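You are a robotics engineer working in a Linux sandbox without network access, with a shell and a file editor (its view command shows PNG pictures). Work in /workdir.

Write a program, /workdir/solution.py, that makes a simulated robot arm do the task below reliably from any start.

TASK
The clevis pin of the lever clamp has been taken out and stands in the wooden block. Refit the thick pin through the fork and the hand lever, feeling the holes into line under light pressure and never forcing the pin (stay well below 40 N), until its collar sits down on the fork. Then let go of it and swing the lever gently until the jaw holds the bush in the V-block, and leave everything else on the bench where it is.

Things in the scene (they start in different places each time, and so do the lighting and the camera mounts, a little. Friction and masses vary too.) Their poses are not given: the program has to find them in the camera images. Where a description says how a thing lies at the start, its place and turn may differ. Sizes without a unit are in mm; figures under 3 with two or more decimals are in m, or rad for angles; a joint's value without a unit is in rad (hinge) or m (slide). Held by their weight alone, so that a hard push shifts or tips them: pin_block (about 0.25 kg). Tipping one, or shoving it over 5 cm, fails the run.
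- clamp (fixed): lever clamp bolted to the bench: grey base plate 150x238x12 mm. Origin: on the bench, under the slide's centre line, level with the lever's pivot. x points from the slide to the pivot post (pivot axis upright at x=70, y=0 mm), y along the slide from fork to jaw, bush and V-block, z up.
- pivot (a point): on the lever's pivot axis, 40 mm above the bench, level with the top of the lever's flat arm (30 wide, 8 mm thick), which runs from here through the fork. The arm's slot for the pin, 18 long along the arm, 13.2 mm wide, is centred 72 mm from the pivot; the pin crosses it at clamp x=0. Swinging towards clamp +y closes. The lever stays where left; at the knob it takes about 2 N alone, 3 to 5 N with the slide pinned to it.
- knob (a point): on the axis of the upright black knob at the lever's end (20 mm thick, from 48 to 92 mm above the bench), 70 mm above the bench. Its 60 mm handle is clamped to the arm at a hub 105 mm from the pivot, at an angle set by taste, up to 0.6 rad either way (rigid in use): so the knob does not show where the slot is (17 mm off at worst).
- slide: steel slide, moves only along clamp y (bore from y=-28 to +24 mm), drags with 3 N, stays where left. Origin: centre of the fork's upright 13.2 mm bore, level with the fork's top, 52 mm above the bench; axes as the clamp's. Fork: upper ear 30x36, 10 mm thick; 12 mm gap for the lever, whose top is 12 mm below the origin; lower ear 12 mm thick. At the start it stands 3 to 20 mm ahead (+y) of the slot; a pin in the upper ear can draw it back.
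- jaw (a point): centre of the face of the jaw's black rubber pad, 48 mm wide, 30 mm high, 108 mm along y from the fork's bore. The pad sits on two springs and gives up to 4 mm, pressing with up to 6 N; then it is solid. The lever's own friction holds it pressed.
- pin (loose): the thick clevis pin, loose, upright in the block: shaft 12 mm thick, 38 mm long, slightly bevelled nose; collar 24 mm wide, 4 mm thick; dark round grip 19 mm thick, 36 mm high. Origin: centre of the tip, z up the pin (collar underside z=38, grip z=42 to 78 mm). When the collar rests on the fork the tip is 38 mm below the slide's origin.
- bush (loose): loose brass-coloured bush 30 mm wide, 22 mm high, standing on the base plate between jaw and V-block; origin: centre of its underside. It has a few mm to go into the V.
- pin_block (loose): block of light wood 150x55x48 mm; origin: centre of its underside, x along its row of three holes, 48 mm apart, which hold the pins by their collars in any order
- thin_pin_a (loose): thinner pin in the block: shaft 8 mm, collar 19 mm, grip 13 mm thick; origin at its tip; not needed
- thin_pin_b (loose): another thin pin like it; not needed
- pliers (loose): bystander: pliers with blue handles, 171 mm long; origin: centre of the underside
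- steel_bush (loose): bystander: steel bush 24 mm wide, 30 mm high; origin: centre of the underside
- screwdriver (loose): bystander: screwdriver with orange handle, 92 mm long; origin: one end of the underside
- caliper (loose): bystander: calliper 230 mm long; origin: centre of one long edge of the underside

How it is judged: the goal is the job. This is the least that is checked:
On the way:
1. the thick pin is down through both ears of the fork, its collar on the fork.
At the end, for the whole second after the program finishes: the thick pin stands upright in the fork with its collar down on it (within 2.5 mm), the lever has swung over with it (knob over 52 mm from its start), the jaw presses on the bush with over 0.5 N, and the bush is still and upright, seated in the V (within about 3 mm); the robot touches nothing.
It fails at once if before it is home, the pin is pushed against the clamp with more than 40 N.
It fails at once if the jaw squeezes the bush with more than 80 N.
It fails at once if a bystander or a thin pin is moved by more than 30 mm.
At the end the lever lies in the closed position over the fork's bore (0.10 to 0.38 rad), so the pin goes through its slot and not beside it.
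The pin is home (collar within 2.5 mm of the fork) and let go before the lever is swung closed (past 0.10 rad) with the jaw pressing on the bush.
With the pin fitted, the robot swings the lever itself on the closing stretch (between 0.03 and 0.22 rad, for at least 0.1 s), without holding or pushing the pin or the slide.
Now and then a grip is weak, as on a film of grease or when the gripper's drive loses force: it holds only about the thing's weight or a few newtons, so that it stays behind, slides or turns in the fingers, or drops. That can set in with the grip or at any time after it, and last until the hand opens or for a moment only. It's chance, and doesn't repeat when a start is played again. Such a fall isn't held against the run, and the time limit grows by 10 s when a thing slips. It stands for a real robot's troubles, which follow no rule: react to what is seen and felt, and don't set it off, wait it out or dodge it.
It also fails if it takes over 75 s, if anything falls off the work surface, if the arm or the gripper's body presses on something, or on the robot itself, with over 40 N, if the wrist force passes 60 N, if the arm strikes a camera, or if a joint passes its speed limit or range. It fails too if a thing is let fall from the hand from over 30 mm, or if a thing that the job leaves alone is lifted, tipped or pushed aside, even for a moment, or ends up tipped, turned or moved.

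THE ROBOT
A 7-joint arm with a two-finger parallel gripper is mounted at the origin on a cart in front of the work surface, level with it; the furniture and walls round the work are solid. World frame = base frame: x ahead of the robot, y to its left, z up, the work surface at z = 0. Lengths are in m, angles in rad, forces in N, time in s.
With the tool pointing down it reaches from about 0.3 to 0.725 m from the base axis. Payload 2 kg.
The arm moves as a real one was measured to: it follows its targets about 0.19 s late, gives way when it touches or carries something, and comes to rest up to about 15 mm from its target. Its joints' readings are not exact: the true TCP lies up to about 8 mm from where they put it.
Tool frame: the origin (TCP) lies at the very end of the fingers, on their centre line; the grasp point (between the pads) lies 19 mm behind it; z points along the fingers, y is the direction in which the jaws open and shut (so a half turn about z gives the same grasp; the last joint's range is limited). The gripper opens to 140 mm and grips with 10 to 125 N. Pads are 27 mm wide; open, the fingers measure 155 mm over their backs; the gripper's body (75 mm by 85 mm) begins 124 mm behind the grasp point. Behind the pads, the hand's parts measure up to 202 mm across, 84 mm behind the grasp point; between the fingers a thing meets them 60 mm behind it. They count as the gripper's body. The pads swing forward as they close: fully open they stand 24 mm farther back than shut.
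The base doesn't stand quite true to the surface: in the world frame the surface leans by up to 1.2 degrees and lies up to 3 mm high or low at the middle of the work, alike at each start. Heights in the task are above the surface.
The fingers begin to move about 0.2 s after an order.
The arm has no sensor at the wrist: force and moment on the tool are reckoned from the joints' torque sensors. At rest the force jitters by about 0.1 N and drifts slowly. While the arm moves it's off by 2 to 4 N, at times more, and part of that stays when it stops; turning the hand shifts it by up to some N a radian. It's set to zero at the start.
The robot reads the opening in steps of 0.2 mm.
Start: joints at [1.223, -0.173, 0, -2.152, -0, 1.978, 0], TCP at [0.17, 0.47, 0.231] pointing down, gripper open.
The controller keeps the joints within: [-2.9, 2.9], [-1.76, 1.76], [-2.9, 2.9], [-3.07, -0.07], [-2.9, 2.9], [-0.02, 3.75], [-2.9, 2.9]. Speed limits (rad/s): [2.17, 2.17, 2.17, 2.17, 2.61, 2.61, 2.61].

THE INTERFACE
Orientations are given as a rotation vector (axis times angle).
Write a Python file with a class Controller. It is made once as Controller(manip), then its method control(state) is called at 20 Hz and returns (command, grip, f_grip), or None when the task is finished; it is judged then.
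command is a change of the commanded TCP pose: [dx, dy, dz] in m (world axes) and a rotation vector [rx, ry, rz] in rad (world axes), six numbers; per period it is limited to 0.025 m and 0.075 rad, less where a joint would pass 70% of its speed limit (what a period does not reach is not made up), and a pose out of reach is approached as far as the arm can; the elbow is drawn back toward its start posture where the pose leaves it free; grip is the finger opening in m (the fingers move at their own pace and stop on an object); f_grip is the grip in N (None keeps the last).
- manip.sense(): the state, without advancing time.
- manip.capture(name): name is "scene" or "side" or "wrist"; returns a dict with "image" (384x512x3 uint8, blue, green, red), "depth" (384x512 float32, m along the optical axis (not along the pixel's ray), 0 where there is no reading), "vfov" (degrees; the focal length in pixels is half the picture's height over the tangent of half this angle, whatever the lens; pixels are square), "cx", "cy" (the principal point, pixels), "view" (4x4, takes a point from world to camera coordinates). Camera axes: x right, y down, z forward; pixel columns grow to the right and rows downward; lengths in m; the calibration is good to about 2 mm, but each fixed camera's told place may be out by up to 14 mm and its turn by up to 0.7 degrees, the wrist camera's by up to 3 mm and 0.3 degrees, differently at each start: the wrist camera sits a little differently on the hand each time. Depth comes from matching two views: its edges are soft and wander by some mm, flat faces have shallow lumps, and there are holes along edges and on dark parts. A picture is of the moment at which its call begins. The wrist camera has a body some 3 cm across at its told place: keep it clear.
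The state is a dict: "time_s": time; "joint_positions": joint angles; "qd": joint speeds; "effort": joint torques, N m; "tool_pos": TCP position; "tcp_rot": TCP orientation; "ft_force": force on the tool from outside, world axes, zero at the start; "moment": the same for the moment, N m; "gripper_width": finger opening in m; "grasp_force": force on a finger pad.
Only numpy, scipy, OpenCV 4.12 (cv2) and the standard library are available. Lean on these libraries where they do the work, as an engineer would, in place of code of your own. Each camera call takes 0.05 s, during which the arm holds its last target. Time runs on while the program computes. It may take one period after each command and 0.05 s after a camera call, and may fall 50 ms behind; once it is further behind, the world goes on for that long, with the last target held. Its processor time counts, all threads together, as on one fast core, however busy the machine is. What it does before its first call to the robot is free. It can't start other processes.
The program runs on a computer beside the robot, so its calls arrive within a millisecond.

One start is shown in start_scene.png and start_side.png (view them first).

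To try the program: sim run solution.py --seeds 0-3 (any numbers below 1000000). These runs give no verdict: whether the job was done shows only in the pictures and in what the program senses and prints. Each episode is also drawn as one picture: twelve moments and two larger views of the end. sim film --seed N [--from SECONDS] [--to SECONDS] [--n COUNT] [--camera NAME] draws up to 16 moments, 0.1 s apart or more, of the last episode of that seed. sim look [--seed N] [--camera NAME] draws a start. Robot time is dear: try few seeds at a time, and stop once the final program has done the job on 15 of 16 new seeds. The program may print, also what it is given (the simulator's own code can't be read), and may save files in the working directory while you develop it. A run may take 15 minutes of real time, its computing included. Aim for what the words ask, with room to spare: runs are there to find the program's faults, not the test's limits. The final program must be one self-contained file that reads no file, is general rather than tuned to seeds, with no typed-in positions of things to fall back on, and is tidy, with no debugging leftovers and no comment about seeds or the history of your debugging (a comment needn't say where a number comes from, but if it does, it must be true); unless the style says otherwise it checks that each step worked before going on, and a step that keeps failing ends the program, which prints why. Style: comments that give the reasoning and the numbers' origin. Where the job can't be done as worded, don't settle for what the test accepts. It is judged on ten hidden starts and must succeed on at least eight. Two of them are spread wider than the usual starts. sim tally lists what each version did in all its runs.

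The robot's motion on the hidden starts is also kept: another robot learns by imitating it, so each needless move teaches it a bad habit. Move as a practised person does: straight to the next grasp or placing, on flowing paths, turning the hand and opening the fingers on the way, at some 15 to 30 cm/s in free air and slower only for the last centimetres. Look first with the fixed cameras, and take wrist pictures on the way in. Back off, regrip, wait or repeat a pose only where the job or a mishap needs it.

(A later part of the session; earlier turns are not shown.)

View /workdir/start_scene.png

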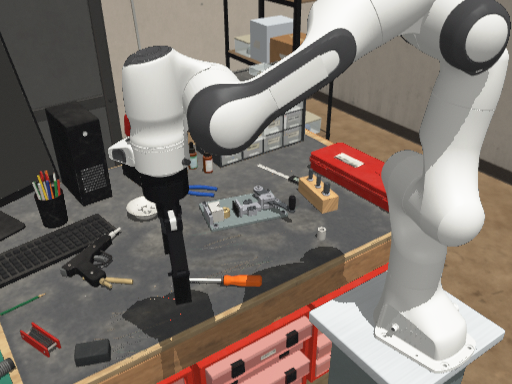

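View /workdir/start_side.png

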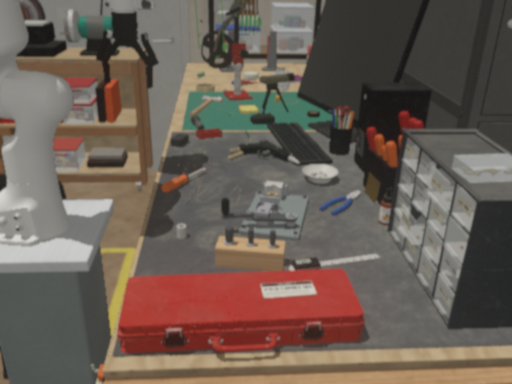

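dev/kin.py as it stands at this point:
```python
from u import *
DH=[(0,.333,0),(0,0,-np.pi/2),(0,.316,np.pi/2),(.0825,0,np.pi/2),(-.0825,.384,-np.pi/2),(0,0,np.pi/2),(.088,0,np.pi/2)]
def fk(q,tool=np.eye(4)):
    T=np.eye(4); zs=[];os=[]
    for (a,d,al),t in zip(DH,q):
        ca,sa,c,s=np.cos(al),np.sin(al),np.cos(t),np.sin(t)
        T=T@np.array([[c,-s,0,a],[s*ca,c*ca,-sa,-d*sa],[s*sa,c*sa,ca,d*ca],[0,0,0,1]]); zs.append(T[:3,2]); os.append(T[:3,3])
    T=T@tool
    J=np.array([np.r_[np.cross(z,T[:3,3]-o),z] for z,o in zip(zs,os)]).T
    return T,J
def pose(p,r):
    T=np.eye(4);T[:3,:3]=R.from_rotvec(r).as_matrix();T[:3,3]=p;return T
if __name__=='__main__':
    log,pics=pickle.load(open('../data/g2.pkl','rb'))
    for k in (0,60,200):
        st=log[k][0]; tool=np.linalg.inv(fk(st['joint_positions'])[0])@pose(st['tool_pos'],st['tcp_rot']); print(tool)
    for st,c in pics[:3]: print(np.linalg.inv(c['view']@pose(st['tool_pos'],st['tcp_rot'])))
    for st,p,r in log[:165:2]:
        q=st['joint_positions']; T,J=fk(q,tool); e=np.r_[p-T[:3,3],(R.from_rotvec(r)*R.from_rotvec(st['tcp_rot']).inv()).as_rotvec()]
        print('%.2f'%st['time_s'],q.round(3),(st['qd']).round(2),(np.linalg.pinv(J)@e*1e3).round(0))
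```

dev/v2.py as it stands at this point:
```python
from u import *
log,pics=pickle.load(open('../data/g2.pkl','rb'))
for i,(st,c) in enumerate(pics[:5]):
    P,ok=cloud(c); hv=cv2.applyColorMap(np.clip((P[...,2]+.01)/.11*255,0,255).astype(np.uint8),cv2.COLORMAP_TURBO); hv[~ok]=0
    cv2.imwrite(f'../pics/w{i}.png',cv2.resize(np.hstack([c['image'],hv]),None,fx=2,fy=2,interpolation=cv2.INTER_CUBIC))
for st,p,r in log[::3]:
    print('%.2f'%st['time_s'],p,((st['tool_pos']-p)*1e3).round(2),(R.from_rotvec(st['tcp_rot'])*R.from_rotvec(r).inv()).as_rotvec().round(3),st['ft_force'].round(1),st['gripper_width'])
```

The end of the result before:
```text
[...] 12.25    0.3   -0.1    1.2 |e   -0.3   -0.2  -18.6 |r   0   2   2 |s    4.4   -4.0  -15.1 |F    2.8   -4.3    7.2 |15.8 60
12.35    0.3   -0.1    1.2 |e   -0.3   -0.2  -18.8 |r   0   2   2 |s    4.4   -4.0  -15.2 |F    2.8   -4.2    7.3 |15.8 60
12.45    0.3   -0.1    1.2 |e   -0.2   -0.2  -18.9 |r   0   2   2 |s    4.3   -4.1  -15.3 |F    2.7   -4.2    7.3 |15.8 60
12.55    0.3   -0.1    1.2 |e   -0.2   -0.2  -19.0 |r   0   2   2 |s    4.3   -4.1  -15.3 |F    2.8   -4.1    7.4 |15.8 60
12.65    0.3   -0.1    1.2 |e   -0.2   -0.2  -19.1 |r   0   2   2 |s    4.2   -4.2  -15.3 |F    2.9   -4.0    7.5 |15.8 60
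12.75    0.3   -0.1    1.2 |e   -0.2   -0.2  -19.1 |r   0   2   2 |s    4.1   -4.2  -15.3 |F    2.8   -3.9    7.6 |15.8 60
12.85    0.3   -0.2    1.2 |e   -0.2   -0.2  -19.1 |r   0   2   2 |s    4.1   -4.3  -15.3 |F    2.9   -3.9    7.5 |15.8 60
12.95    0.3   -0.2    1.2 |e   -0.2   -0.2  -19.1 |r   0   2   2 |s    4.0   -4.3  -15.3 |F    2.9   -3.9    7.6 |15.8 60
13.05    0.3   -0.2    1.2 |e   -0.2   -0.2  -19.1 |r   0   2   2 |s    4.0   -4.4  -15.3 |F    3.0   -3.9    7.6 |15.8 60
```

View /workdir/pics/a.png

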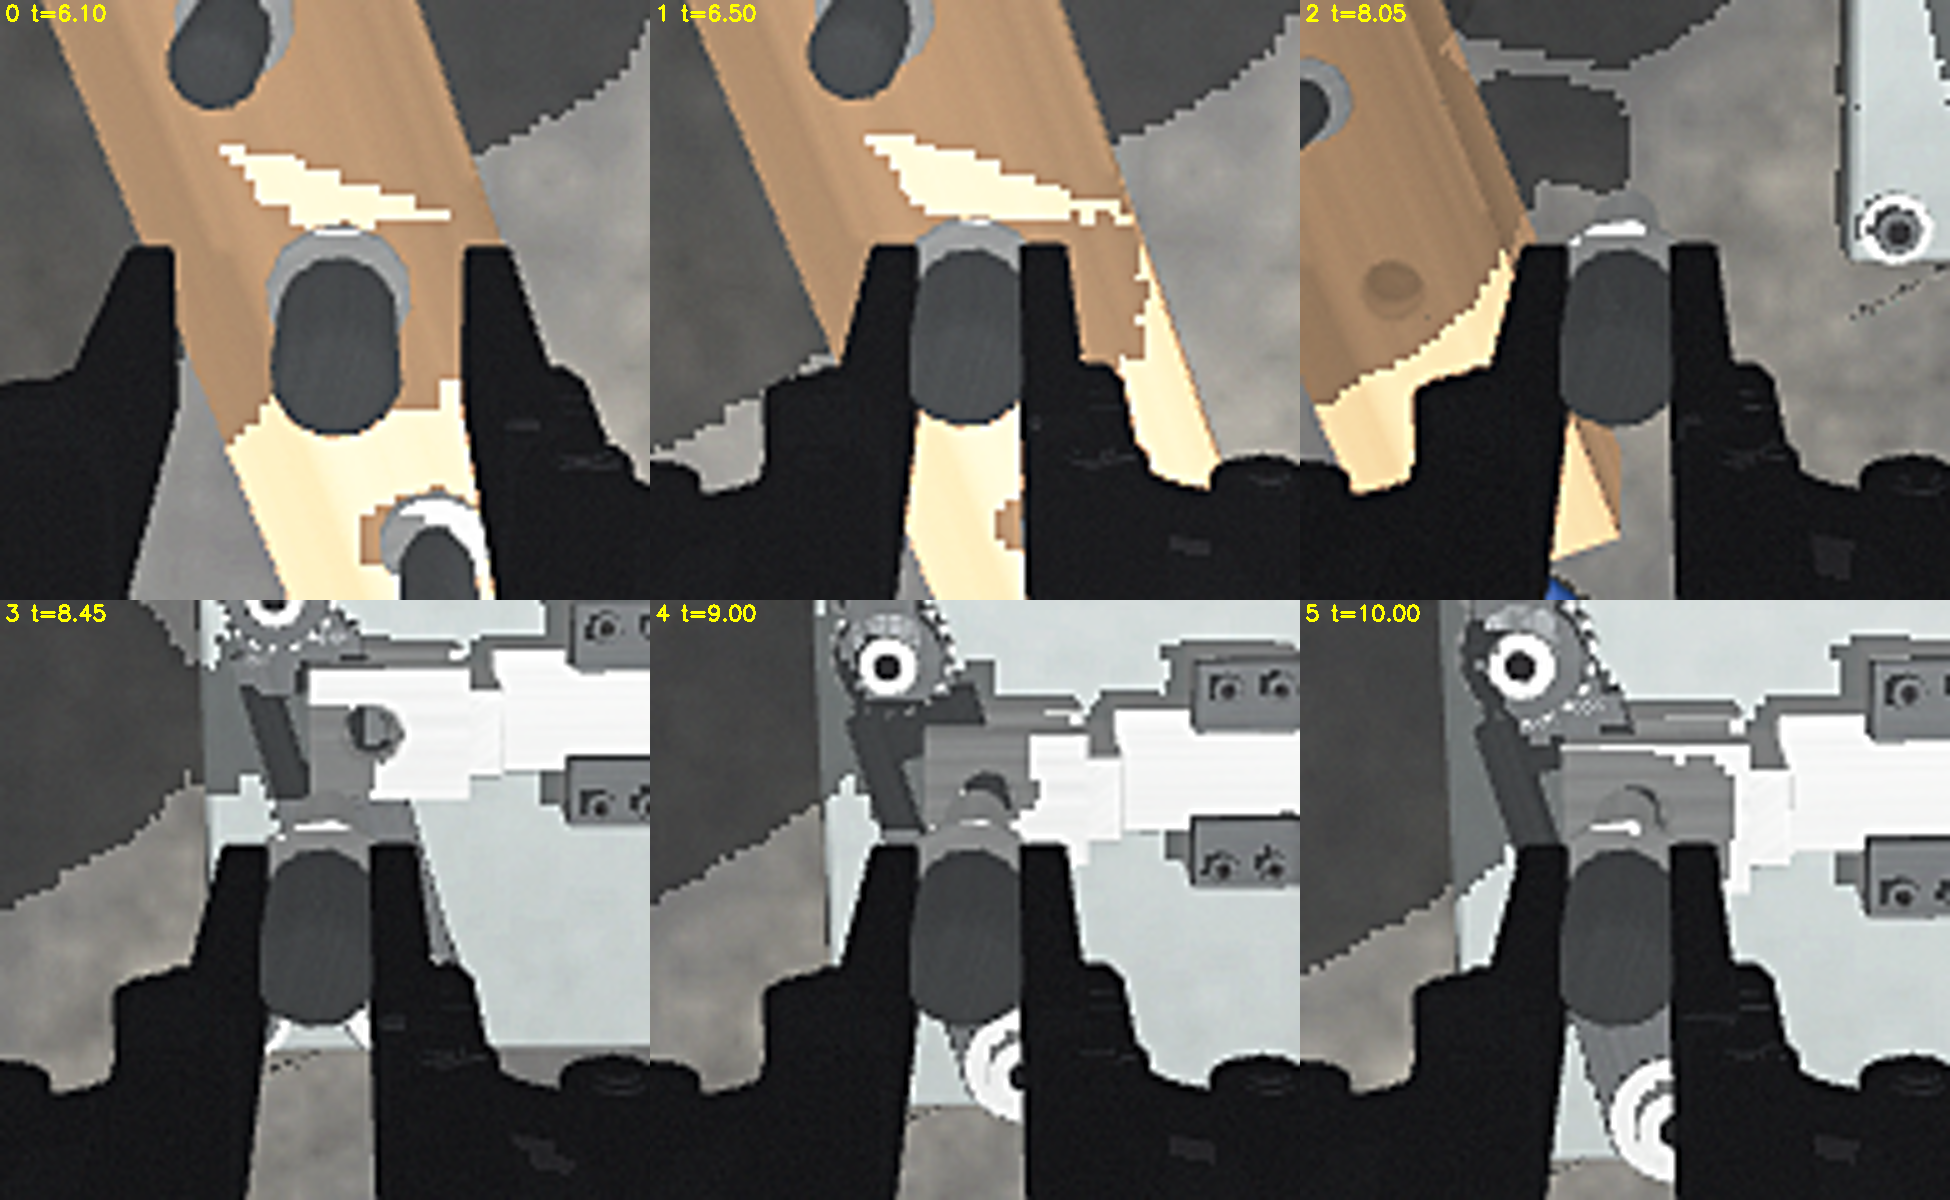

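```bash
cd /workdir/dev; cat > ident.py <<'E'
from kin import *
from scipy.optimize import least_squares
TOOL=np.eye(4);TOOL[2,3]=.3509
LK=[(4.97,(.0039,.002,-.0476),(.703,.706,.009)),(.647,(-.003,-.0287,.0035),(.008,.028,.026)),(3.23,(.0275,.039,-.0665),(.037,.036,.011)),(3.59,(-.053,.104,.027),(.026,.0196,.028)),(1.226,(-.012,.041,-.038),(.0355,.029,.0086)),(1.667,(.06,-.014,-.0105),(.002,.004,.005)),(1.9,(0,0,.135),(.022,.02,.006))]
def mass(q):
    T=np.eye(4); zs=[];os=[];M=np.zeros((7,7))
    for i,((a,d,al),t) in enumerate(zip(DH,q)):
        ca,sa,c,s=np.cos(al),np.sin(al),np.cos(t),np.sin(t)
        T=T@np.array([[c,-s,0,a],[s*ca,c*ca,-sa,-d*sa],[s*sa,c*sa,ca,d*ca],[0,0,0,1]]); zs.append(T[:3,2]); os.append(T[:3,3])
        m,com,I=LK[i]; p=T[:3,:3]@com+T[:3,3]; Z=np.array(zs)
        Jv=np.zeros((3,7));Jw=np.zeros((3,7)); Jv[:,:i+1]=np.cross(Z,p-np.array(os)).T; Jw[:,:i+1]=Z.T
        M+=m*Jv.T@Jv+Jw.T@T[:3,:3]@np.diag(I)@T[:3,:3].T@Jw
    return M
def gap(a,b): return np.r_[a[:3,3]-b[:3,3],R.from_matrix(a[:3,:3]@b[:3,:3].T).as_rotvec()]
Q0=np.array([1.223,-.173,0,-2.152,0,1.978,0])
def ik(q,T,al=.015):
    for k in range(3):
        F,J=fk(q,TOOL); Jp=np.linalg.pinv(J); q=q+Jp@gap(T,F)+(k==0)*al*(np.eye(7)-Jp@J)@(Q0-q)
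    return q
FL=np.eye(4);FL[2,3]=.107
def prep(ts,qs,sent,al):
    qt=[];q=qs[0]
    for T in sent: q=ik(q,T,al); qt.append(q)
    return dict(t=np.array(ts),q=np.array(qs),qt=np.array(qt),M=[mass(q) for q in qs],J=[fk(q,FL)[1] for q in qs],Jt=[fk(q,TOOL)[1] for q in qs])
def unpack(P):
    E=np.exp(P); return E[:,:7],E[:,7:14],E[:,14:21],E[:,21:23].repeat(3,1),E[:,23:25].repeat(3,1),E[:,25:27].repeat([4,3],1),E[:,27]
def advance(P,q,v,fr,M,J,target,t0,t1):
    kq,kd,f,kx,dx,arm,delay=unpack(P); I=np.eye(7); n=max(1,round((t1-t0)/.01)); h=(t1-t0)/n
    K=np.einsum('ai,ba,aj->bij',J,kx,J)+kq[:,None]*I; D=np.einsum('ai,ba,aj->bij',J,dx,J)+kd[:,None]*I; MM=M+arm[:,None]*I
    for s in range(n):
        qt=target(t0+(s+.5)*h-delay)
        rhs=np.einsum('bij,bj->bi',MM,v)+h*np.einsum('bij,bj->bi',K,qt-q)+h*fr
        w=v
        for it in range(2):
            w=np.linalg.solve(MM+h*D+h*(f/np.sqrt(w*w+.003**2))[:,None]*I,rhs[...,None])[...,0]
        v=w; q=q+h*v
    return q,v
def simulate(P,d):
    q=np.tile(d['q'][0],(len(P),1)); v=q*0; out=[q]; t=d['t']
    tt=np.c_[t,t+.049].ravel(); qq=np.stack([np.vstack([d['qt'][:1],d['qt'][:-1]]),d['qt']],1).reshape(-1,7)
    target=lambda x:np.stack([np.interp(x,tt,qq[:,j]) for j in range(7)],1)
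    for k in range(len(t)-1):
        q,v=advance(P,q,v,0,d['M'][k],d['J'][k],target,t[k],t[k+1]); out.append(q)
    e=np.array(out)-d['q'][:,None]
    return np.einsum('kaj,kbj->bka',np.array(d['Jt']),e)*[1,1,1,.25,.25,.1]*1e3
if __name__=='__main__':
    log,_=pickle.load(open('../data/g2.pkl','rb')); log=log[:175]
    S,_=load(0); S=[s for s in S if s[0]['time_s']<10.7]
    for al in(.01,.015,.02,.03):
        d=prep([l[0]['time_s'] for l in log[:-1]],[l[0]['joint_positions'] for l in log[:-1]],[pose(l[1],l[2]) for l in log[1:]],al); print(al,(d['qt']-d['q'])[[60,100,170]])
    al=.02
    D=[prep([l[0]['time_s'] for l in log[:-1]],[l[0]['joint_positions'] for l in log[:-1]],[pose(l[1],l[2]) for l in log[1:]],al),
       prep([s['time_s'] for s,a in S],[s['joint_positions'] for s,a in S],[a['sent'] for s,a in S],al)]
    p0=np.log([40,30,50,25,35,25,10, 4,6,5,5,3,2,1, .5,1,.5,1,.5,.5,.3, 750,15,37,2, .1,.1, .03])
    def res(P): return np.hstack([simulate(P,d).reshape(len(P),-1) for d in D]+[2*(P-p0)])
    def jac(p):
        r=res(np.vstack([p,p+.01*np.eye(len(p))])); return (r[1:]-r[0]).T/.01
    print(np.sqrt(np.mean(res(p0[None])**2)))
    o=least_squares(lambda p:res(p[None])[0],p0,jac,max_nfev=20)
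    for x in unpack(o.x[None]): print(x[0])
    for d in D: print(simulate(o.x[None],d)[0].std(0))
    np.save('arm.npy',o.x)
E
time OMP_NUM_THREADS=1 python3 ident.py
```

```text
0.01 [[ 0.1926  0.0007 -0.1855  0.0167 -0.0172  0.0023  0.0292]
 [ 0.3452 -0.0194 -0.3462 -0.0074 -0.0297  0.0174  0.0124]
 [ 0.5111 -0.0157 -0.5109 -0.007  -0.0494  0.0241  0.0267]]
0.015 [[ 0.1926  0.0007 -0.1855  0.0167 -0.0172  0.0023  0.0292]
 [ 0.3452 -0.0194 -0.3462 -0.0074 -0.0297  0.0174  0.0124]
 [ 0.5103 -0.0157 -0.5102 -0.007  -0.0492  0.0241  0.0267]]
0.02 [[ 0.1927  0.0007 -0.1856  0.0167 -0.0172  0.0023  0.0293]
 [ 0.3451 -0.0194 -0.3461 -0.0074 -0.0297  0.0174  0.0124]
 [ 0.5097 -0.0156 -0.5096 -0.007  -0.0491  0.0241  0.0266]]
0.03 [[ 0.1932  0.0007 -0.1861  0.0167 -0.0173  0.0023  0.0293]
 [ 0.345  -0.0194 -0.346  -0.0074 -0.0297  0.0174  0.0123]
 [ 0.5089 -0.0156 -0.5088 -0.007  -0.049   0.0241  0.0265]]
6.963378212088991
[ 15.056   53.6971 361.5397   8.0788  55.7466  33.1432  38.0857]
[10.4432 18.5802 69.5856  0.3512 15.3071  4.845   7.9202]
[0.4408 0.0953 6.0465 1.1775 0.5627 0.895  0.6754]
[294.076  294.076  294.076   14.6796  14.6796  14.6796]
[29.6919 29.6919 29.6919  2.5229  2.5229  2.5229]
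[0.5964 0.5964 0.5964 0.5964 0.5591 0.5591 0.5591]
0.005215844830417178
[1.8301 1.2921 2.0313 0.8518 1.8095 0.4492]
[3.309  1.9129 5.2211 2.1764 3.2172 0.3509]

real	0m17.730s
user	0m17.368s
sys	0m0.300s
```

```bash
cd /workdir/dev; sed -i 's/@(Q0-q)/@((Q0-q)*WN)/; s/^FL=/WN=np.array([0,0,1,0,0,0,0.])\nFL=/; s/for al in(.01,.015,.02,.03)/for al in(.02,.03,.04,.05)/; s/    al=.02/    al=.03/' ident.py; OMP_NUM_THREADS=1 python3 ident.py
cat > t3.py <<'E'
from ident import *
log,_=pickle.load(open('../data/g2.pkl','rb'))
for l in log[::20]: print(l[0]['time_s'],l[0]['joint_positions'])
S,_=load(0)
for s,a in S[::20]: print(s['time_s'],s['joint_positions'])
E
python3 t3.py
```

```text
0.02 [[ 0.055   0.0098 -0.0548  0.0164  0.0065  0.0037  0.011 ]
 [ 0.0878 -0.0084 -0.0912 -0.0077  0.0078  0.0188 -0.0155]
 [ 0.0781  0.0005 -0.0806 -0.0075  0.0059  0.0259 -0.0142]]
0.03 [[ 0.0008  0.0125 -0.0032  0.0163  0.0152  0.0041  0.0043]
 [ 0.0121 -0.0067 -0.0161 -0.0078  0.0177  0.019  -0.0229]
 [ 0.0026  0.0014 -0.0054 -0.0076  0.0141  0.026  -0.0203]]
0.04 [[-0.0453  0.0143  0.0408  0.0163  0.0224  0.0044 -0.0012]
 [-0.0414 -0.0059  0.037  -0.0078  0.0245  0.0191 -0.028 ]
 [-0.0377  0.0016  0.0347 -0.0076  0.0185  0.026  -0.0235]]
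0.05 [[-0.0845  0.0157  0.0784  0.0162  0.0283  0.0045 -0.0058]
 [-0.0793 -0.0055  0.0745 -0.0078  0.0292  0.0191 -0.0315]
 [-0.0599  0.0017  0.0568 -0.0076  0.0208  0.026  -0.0253]]
6.493569510750547
[42.7993 22.1033 64.2357 21.415  18.0835 37.992   9.3212]
[5.6945 5.3683 8.1884 5.504  1.8993 3.9148 1.279 ]
[1.0156 0.7652 0.8352 0.6306 0.413  0.9802 0.1762]
[404.3592 404.3592 404.3592   2.5037   2.5037   2.5037]
[41.8377 41.8377 41.8377  0.4069  0.4069  0.4069]
[0.0325 0.0325 0.0325 0.0325 0.0442 0.0442 0.0442]
0.06150031194526794
[0.7886 0.428  0.9541 0.34   0.4664 0.3161]
[0.9229 1.0492 1.742  0.8137 0.7152 0.217 ]
0.0 [ 1.223  -0.1736  0.     -2.1535 -0.      1.9785  0.    ]
1.0 [ 1.121  -0.2509 -0.0844 -2.2438 -0.0142  1.9785  0.0577]
2.0 [ 0.6689 -0.2709 -0.3362 -2.2601 -0.0846  1.997   0.2009]
3.0 [ 0.5117 -0.1556 -0.2985 -2.1567 -0.0619  1.9991  0.2291]
4.2417 [ 0.421  -0.1414 -0.2173 -2.1815 -0.0503  2.0335  0.2291]
5.2417 [ 0.3416 -0.0907 -0.1709 -2.3594 -0.0413  2.2524  0.2057]
6.2917 [ 0.2971 -0.0907 -0.1269 -2.3594 -0.036   2.2524  0.1461]
7.2917 [ 0.2949 -0.0867 -0.125  -2.3693 -0.0301  2.268  -1.0001]
8.2917 [ 0.2828 -0.0821 -0.1143 -2.3707 -0.027   2.2721 -1.3746]
9.3417 [ 0.251  -0.0818 -0.0858 -2.3708 -0.0194  2.2721 -1.3682]
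10.3417 [ 0.1781 -0.0818 -0.044  -2.375  -0.017   2.2768 -0.4058]
11.3417 [ 0.0952 -0.0818 -0.004  -2.379  -0.017   2.2778  0.9197]
12.3417 [ 0.0845 -0.0818  0.0003 -2.3797 -0.017   2.2778  1.1599]
13.3917 [ 0.0828 -0.0818  0.0003 -2.3797 -0.017   2.278   1.1348]
14.3917 [-0.0211  0.0772 -0.0699 -2.148  -0.013   2.2452  0.0894]
15.3917 [-0.0682  0.1563 -0.0668 -2.0329 -0.0074  2.2049 -0.241 ]
16.4417 [-0.0836  0.1563 -0.0516 -2.0329 -0.0074  2.2042 -0.2411]
17.4917 [-0.0941  0.1563 -0.0409 -2.0329 -0.0074  2.2042 -0.2411]
18.4917 [-0.1013  0.1563 -0.0339 -2.0329 -0.0074  2.2036 -0.2411]
19.5417 [-0.104   0.1563 -0.028  -2.0329 -0.0074  2.2035 -0.2411]
20.5917 [-0.1059  0.1563 -0.0228 -2.0329 -0.0074  2.2034 -0.2411]
21.6417 [-0.1066  0.1563 -0.0221 -2.0329 -0.0074  2.2034 -0.2411]
22.6417 [-0.1077  0.1563 -0.021  -2.0329 -0.0074  2.2034 -0.2411]
23.6917 [-0.1084  0.1592 -0.0203 -2.0329 -0.0074  2.2034 -0.2411]
0.0 [ 1.223  -0.1736  0.     -2.1535 -0.      1.9785  0.    ]
1.1 [ 1.1893 -0.2009 -0.0391 -2.2004 -0.0021  1.9787 -0.    ]
2.1 [ 0.8389 -0.3967 -0.2636 -2.4555 -0.1071  2.0764 -0.0224]
3.15 [ 0.4555  0.     -0.4455 -2.1492 -0.0018  2.149  -0.164 ]
4.25 [ 0.1831  0.3449 -0.3512 -1.8182  0.1203  2.1174 -0.2465]
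5.25 [ 0.0791  0.4203 -0.2419 -1.8498  0.0955  2.248  -0.2488]
6.3 [ 0.0161  0.394  -0.1727 -1.8675  0.0572  2.248  -0.2196]
7.35 [-0.0223  0.3396 -0.1296 -1.8053  0.0247  2.1462 -0.1975]
8.4 [ 0.0659  0.0381  0.0063 -2.0907 -0.0216  2.1103  0.0424]
9.5 [ 0.0862  0.0226  0.0168 -2.2111 -0.0258  2.2284  0.0834]
10.55 [ 0.0862  0.0545  0.0168 -2.2068 -0.0261  2.2549  0.0834]
11.55 [ 0.0862  0.0569  0.0168 -2.2189 -0.0269  2.2718  0.0834]
12.55 [ 0.0862  0.0571  0.0167 -2.2189 -0.0269  2.2719  0.0834]
```

```bash
cd /workdir/dev; cat > ident2.py <<'E'
from ident import *
def pts(q):
    T=np.eye(4); zs=[];os=[]
    for (a,d,al),t in zip(DH,q):
        ca,sa,c,s=np.cos(al),np.sin(al),np.cos(t),np.sin(t)
        T=T@np.array([[c,-s,0,a],[s*ca,c*ca,-sa,-d*sa],[s*sa,c*sa,ca,d*ca],[0,0,0,1]]); zs.append(T[:3,2]); os.append(T[:3,3])
    Z=np.array(zs);O=np.array(os); out=[]
    for p,n in((O[3],3),(O[4],4),(O[6]+.107*Z[6],7)):
        J=np.cross(Z,p-O).T*(np.arange(7)<n); out.append(J.T@J)
    return np.array(out)
def adv(P,q,v,Ms,J,target,t0,t1,ext=0):
    E=np.exp(P); kq,kd,f,kx,dx,arm,delay,ms=E[:,:7],E[:,7:14],E[:,14:21],E[:,21:23].repeat(3,1),E[:,23:25].repeat(3,1),E[:,25:27].repeat([4,3],1),E[:,27],E[:,28:31]
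    I=np.eye(7); n=max(1,round((t1-t0)/.00625)); h=(t1-t0)/n
    K=np.einsum('ai,ba,aj->bij',J,kx,J)+kq[:,None]*I; D=np.einsum('ai,ba,aj->bij',J,dx,J)+kd[:,None]*I; MM=np.einsum('bk,kij->bij',ms,Ms)+arm[:,None]*I
    for s in range(n):
        qt=target(t0+(s+.5)*h-delay)
        rhs=np.einsum('bij,bj->bi',MM,v)+h*np.einsum('bij,bj->bi',K,qt-q)+h*ext
        w=v
        for it in range(3):
            w=np.linalg.solve(MM+h*D+h*(f/np.sqrt(w*w+.002**2))[:,None]*I,rhs[...,None])[...,0]
        v=w; q=q+h*v
    return q,v
def sim2(P,d):
    q=np.tile(d['q'][0],(len(P),1)); v=q*0; out=[q]; t=d['t']
    tt=np.c_[t,t+.049].ravel(); qq=np.stack([np.vstack([d['qt'][:1],d['qt'][:-1]]),d['qt']],1).reshape(-1,7)
    target=lambda x:np.stack([np.interp(x,tt,qq[:,j]) for j in range(7)],1)
    for k in range(len(t)-1):
        q,v=adv(P,q,v,d['Ms'][k],d['J'][k],target,t[k],t[k+1]); out.append(q)
    e=np.array(out)-d['q'][:,None]
    return np.einsum('kaj,kbj->bka',np.array(d['Jt']),e)*[1,1,1,.3,.3,.15]*1e3
if __name__=='__main__':
    log,_=pickle.load(open('../data/g2.pkl','rb')); log=log[:175]
    S,_=load(0); S=[s for s in S if s[0]['time_s']<10.7]; al=.03
    D=[prep([l[0]['time_s'] for l in log[:-1]],[l[0]['joint_positions'] for l in log[:-1]],[pose(l[1],l[2]) for l in log[1:]],al),
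       prep([s['time_s'] for s,a in S],[s['joint_positions'] for s,a in S],[a['sent'] for s,a in S],al)]
    for d in D: d['Ms']=[pts(q) for q in d['q']]
    p0=np.log([40,30,50,25,35,25,10, 4,6,5,5,3,2,1, .8,.8,.8,.7,.5,.7,.2, 400,10,37,1, .1,.1, .04, 5,4,3])
    def res(P): return np.hstack([sim2(P,d).reshape(len(P),-1) for d in D]+[2*(P-p0)])
    def jac(p):
        r=res(np.vstack([p,p+.01*np.eye(len(p))])); return (r[1:]-r[0]).T/.01
    o=least_squares(lambda p:res(p[None])[0],p0,jac,max_nfev=40)
    for x in np.split(np.exp(o.x),[7,14,21,25,28]): print(x)
    for d in D: print(sim2(o.x[None],d)[0].std(0))
    print(sim2(o.x[None],D[1])[0][::4].round(1))
    np.save('arm2.npy',o.x)
E
time OMP_NUM_THREADS=1 python3 ident2.py
```

```text
[56.2046 25.9107 75.8008 25.2667 15.0296 40.5568  6.3315]
[8.396  6.4592 6.5541 6.444  1.663  4.1313 0.8902]
[1.2539 0.866  1.1747 0.7634 0.3403 1.0621 0.1396]
[491.137    3.9816  51.418    0.5665]
[0.0313 0.0456 0.0599]
[6.2093 4.5299 3.0676]
[0.7163 0.5464 0.911  0.4113 0.5514 0.3271]
[0.8832 0.9508 1.7302 0.7815 0.7633 0.2883]
[[ 0.   0.   0.   0.   0.   0. ]
 [ 0.  -0.   0.   0.  -0.  -0. ]
 [-0.   0.   0.   0.  -0.   0. ]
 [ 0.1  0.   0.   0.  -0.  -0. ]
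 [-0.2  1.   1.6  0.9 -0.5  0.2]
 [-0.2  0.6  2.7  1.2 -1.4  0.5]
 [-1.7 -1.2  1.8 -0.7 -0.6  0.8]
 [-1.9 -0.3  1.1 -0.6 -0.1  0.9]
 [-0.8 -0.3  1.3 -0.5 -0.1  0.7]
 [-0.  -0.9  1.5 -0.2  0.2  0.4]
 [ 0.3 -1.1  1.6  0.3  0.1 -0.2]
 [ 0.2 -0.6  2.8  1.2 -0.3 -0.3]
 [-0.2 -0.8  3.1  1.5 -0.3 -0.1]
 [-0.6 -1.3  2.8  1.1 -0.2  0.3]
 [-1.  -0.9  2.5  1.3  0.2  0.2]
 [ 0.8 -2.8  2.   1.6  0.3 -0.4]
 [-0.8 -0.4  1.4  1.7  0.5 -0. ]
 [ 0.2 -0.3  2.7  1.6 -0.  -0.1]
 [ 0.6 -0.4  2.6  1.  -0.5  0.2]
 [ 0.9 -0.8  2.3  0.4 -0.3  0.4]
 [-0.3 -1.6  1.3 -0.6  0.9  0.6]
 [-0.7 -1.6  1.2 -0.7  1.3  0.4]
 [ 0.7 -0.6  1.1  0.4  0.  -0. ]
 [ 0.8 -0.4  1.5  0.3 -0.2 -0.2]
 [-0.2 -0.1  1.5  0.4  0.6 -0.5]
 [-0.5  0.4  2.1  0.5  0.8 -0.5]
 [ 0.1  0.6  4.   0.4 -0.1 -0.2]
 [-1.1  0.9  4.3  0.5  0.2  0.3]
 [-1.3  0.9  4.1  0.5  0.3  0.2]
 [-1.5  1.   3.9  0.6  0.3  0.2]
 [-1.2  1.   4.   0.6  0.1  0.1]
 [-1.4  0.3  3.5  0.5  0.3  0.1]
 [-1.4  0.3  3.2  0.5  0.3  0.1]
 [-0.9 -0.4  3.7  0.2 -0.   0.1]
 [ 1.2 -1.1  7.3 -0.2 -1.7  0. ]
 [-0.2  0.1  7.8  0.2 -1.3  0.1]
 [-0.6  0.1  6.3  0.2 -1.6  0.2]
 [ 0.8  0.4  6.4  0.2 -2.8  0.3]
 [ 0.3  2.   6.4  0.6 -2.7  0.3]
 [-2.1  1.6  4.5  0.8 -1.2  0. ]
 [-1.8 -0.1  3.5  0.3 -0.9  0.1]
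 [ 0.5 -1.6  3.4  0.7 -0.7 -0.4]
 [ 0.7 -0.8  3.4  0.5 -0.8 -0.1]
 [ 1.5 -0.2  3.1 -0.  -1.2  0.2]
 [ 0.4 -0.7  2.8 -0.5 -0.1  0.1]
 [ 0.6 -1.1  3.1 -0.7 -0.2  0. ]
 [ 1.1 -1.4  3.3 -0.9 -0.5  0. ]
 [ 0.8 -1.6  3.6 -1.2 -0.2  0. ]
 [ 0.7 -1.7  3.4 -1.3 -0.2  0.1]
 [ 0.7 -1.6  3.3 -1.4 -0.2  0.1]
 [ 0.5 -1.6  2.9 -1.4 -0.2  0.1]]

real	0m50.706s
user	0m50.425s
sys	0m0.237s
```

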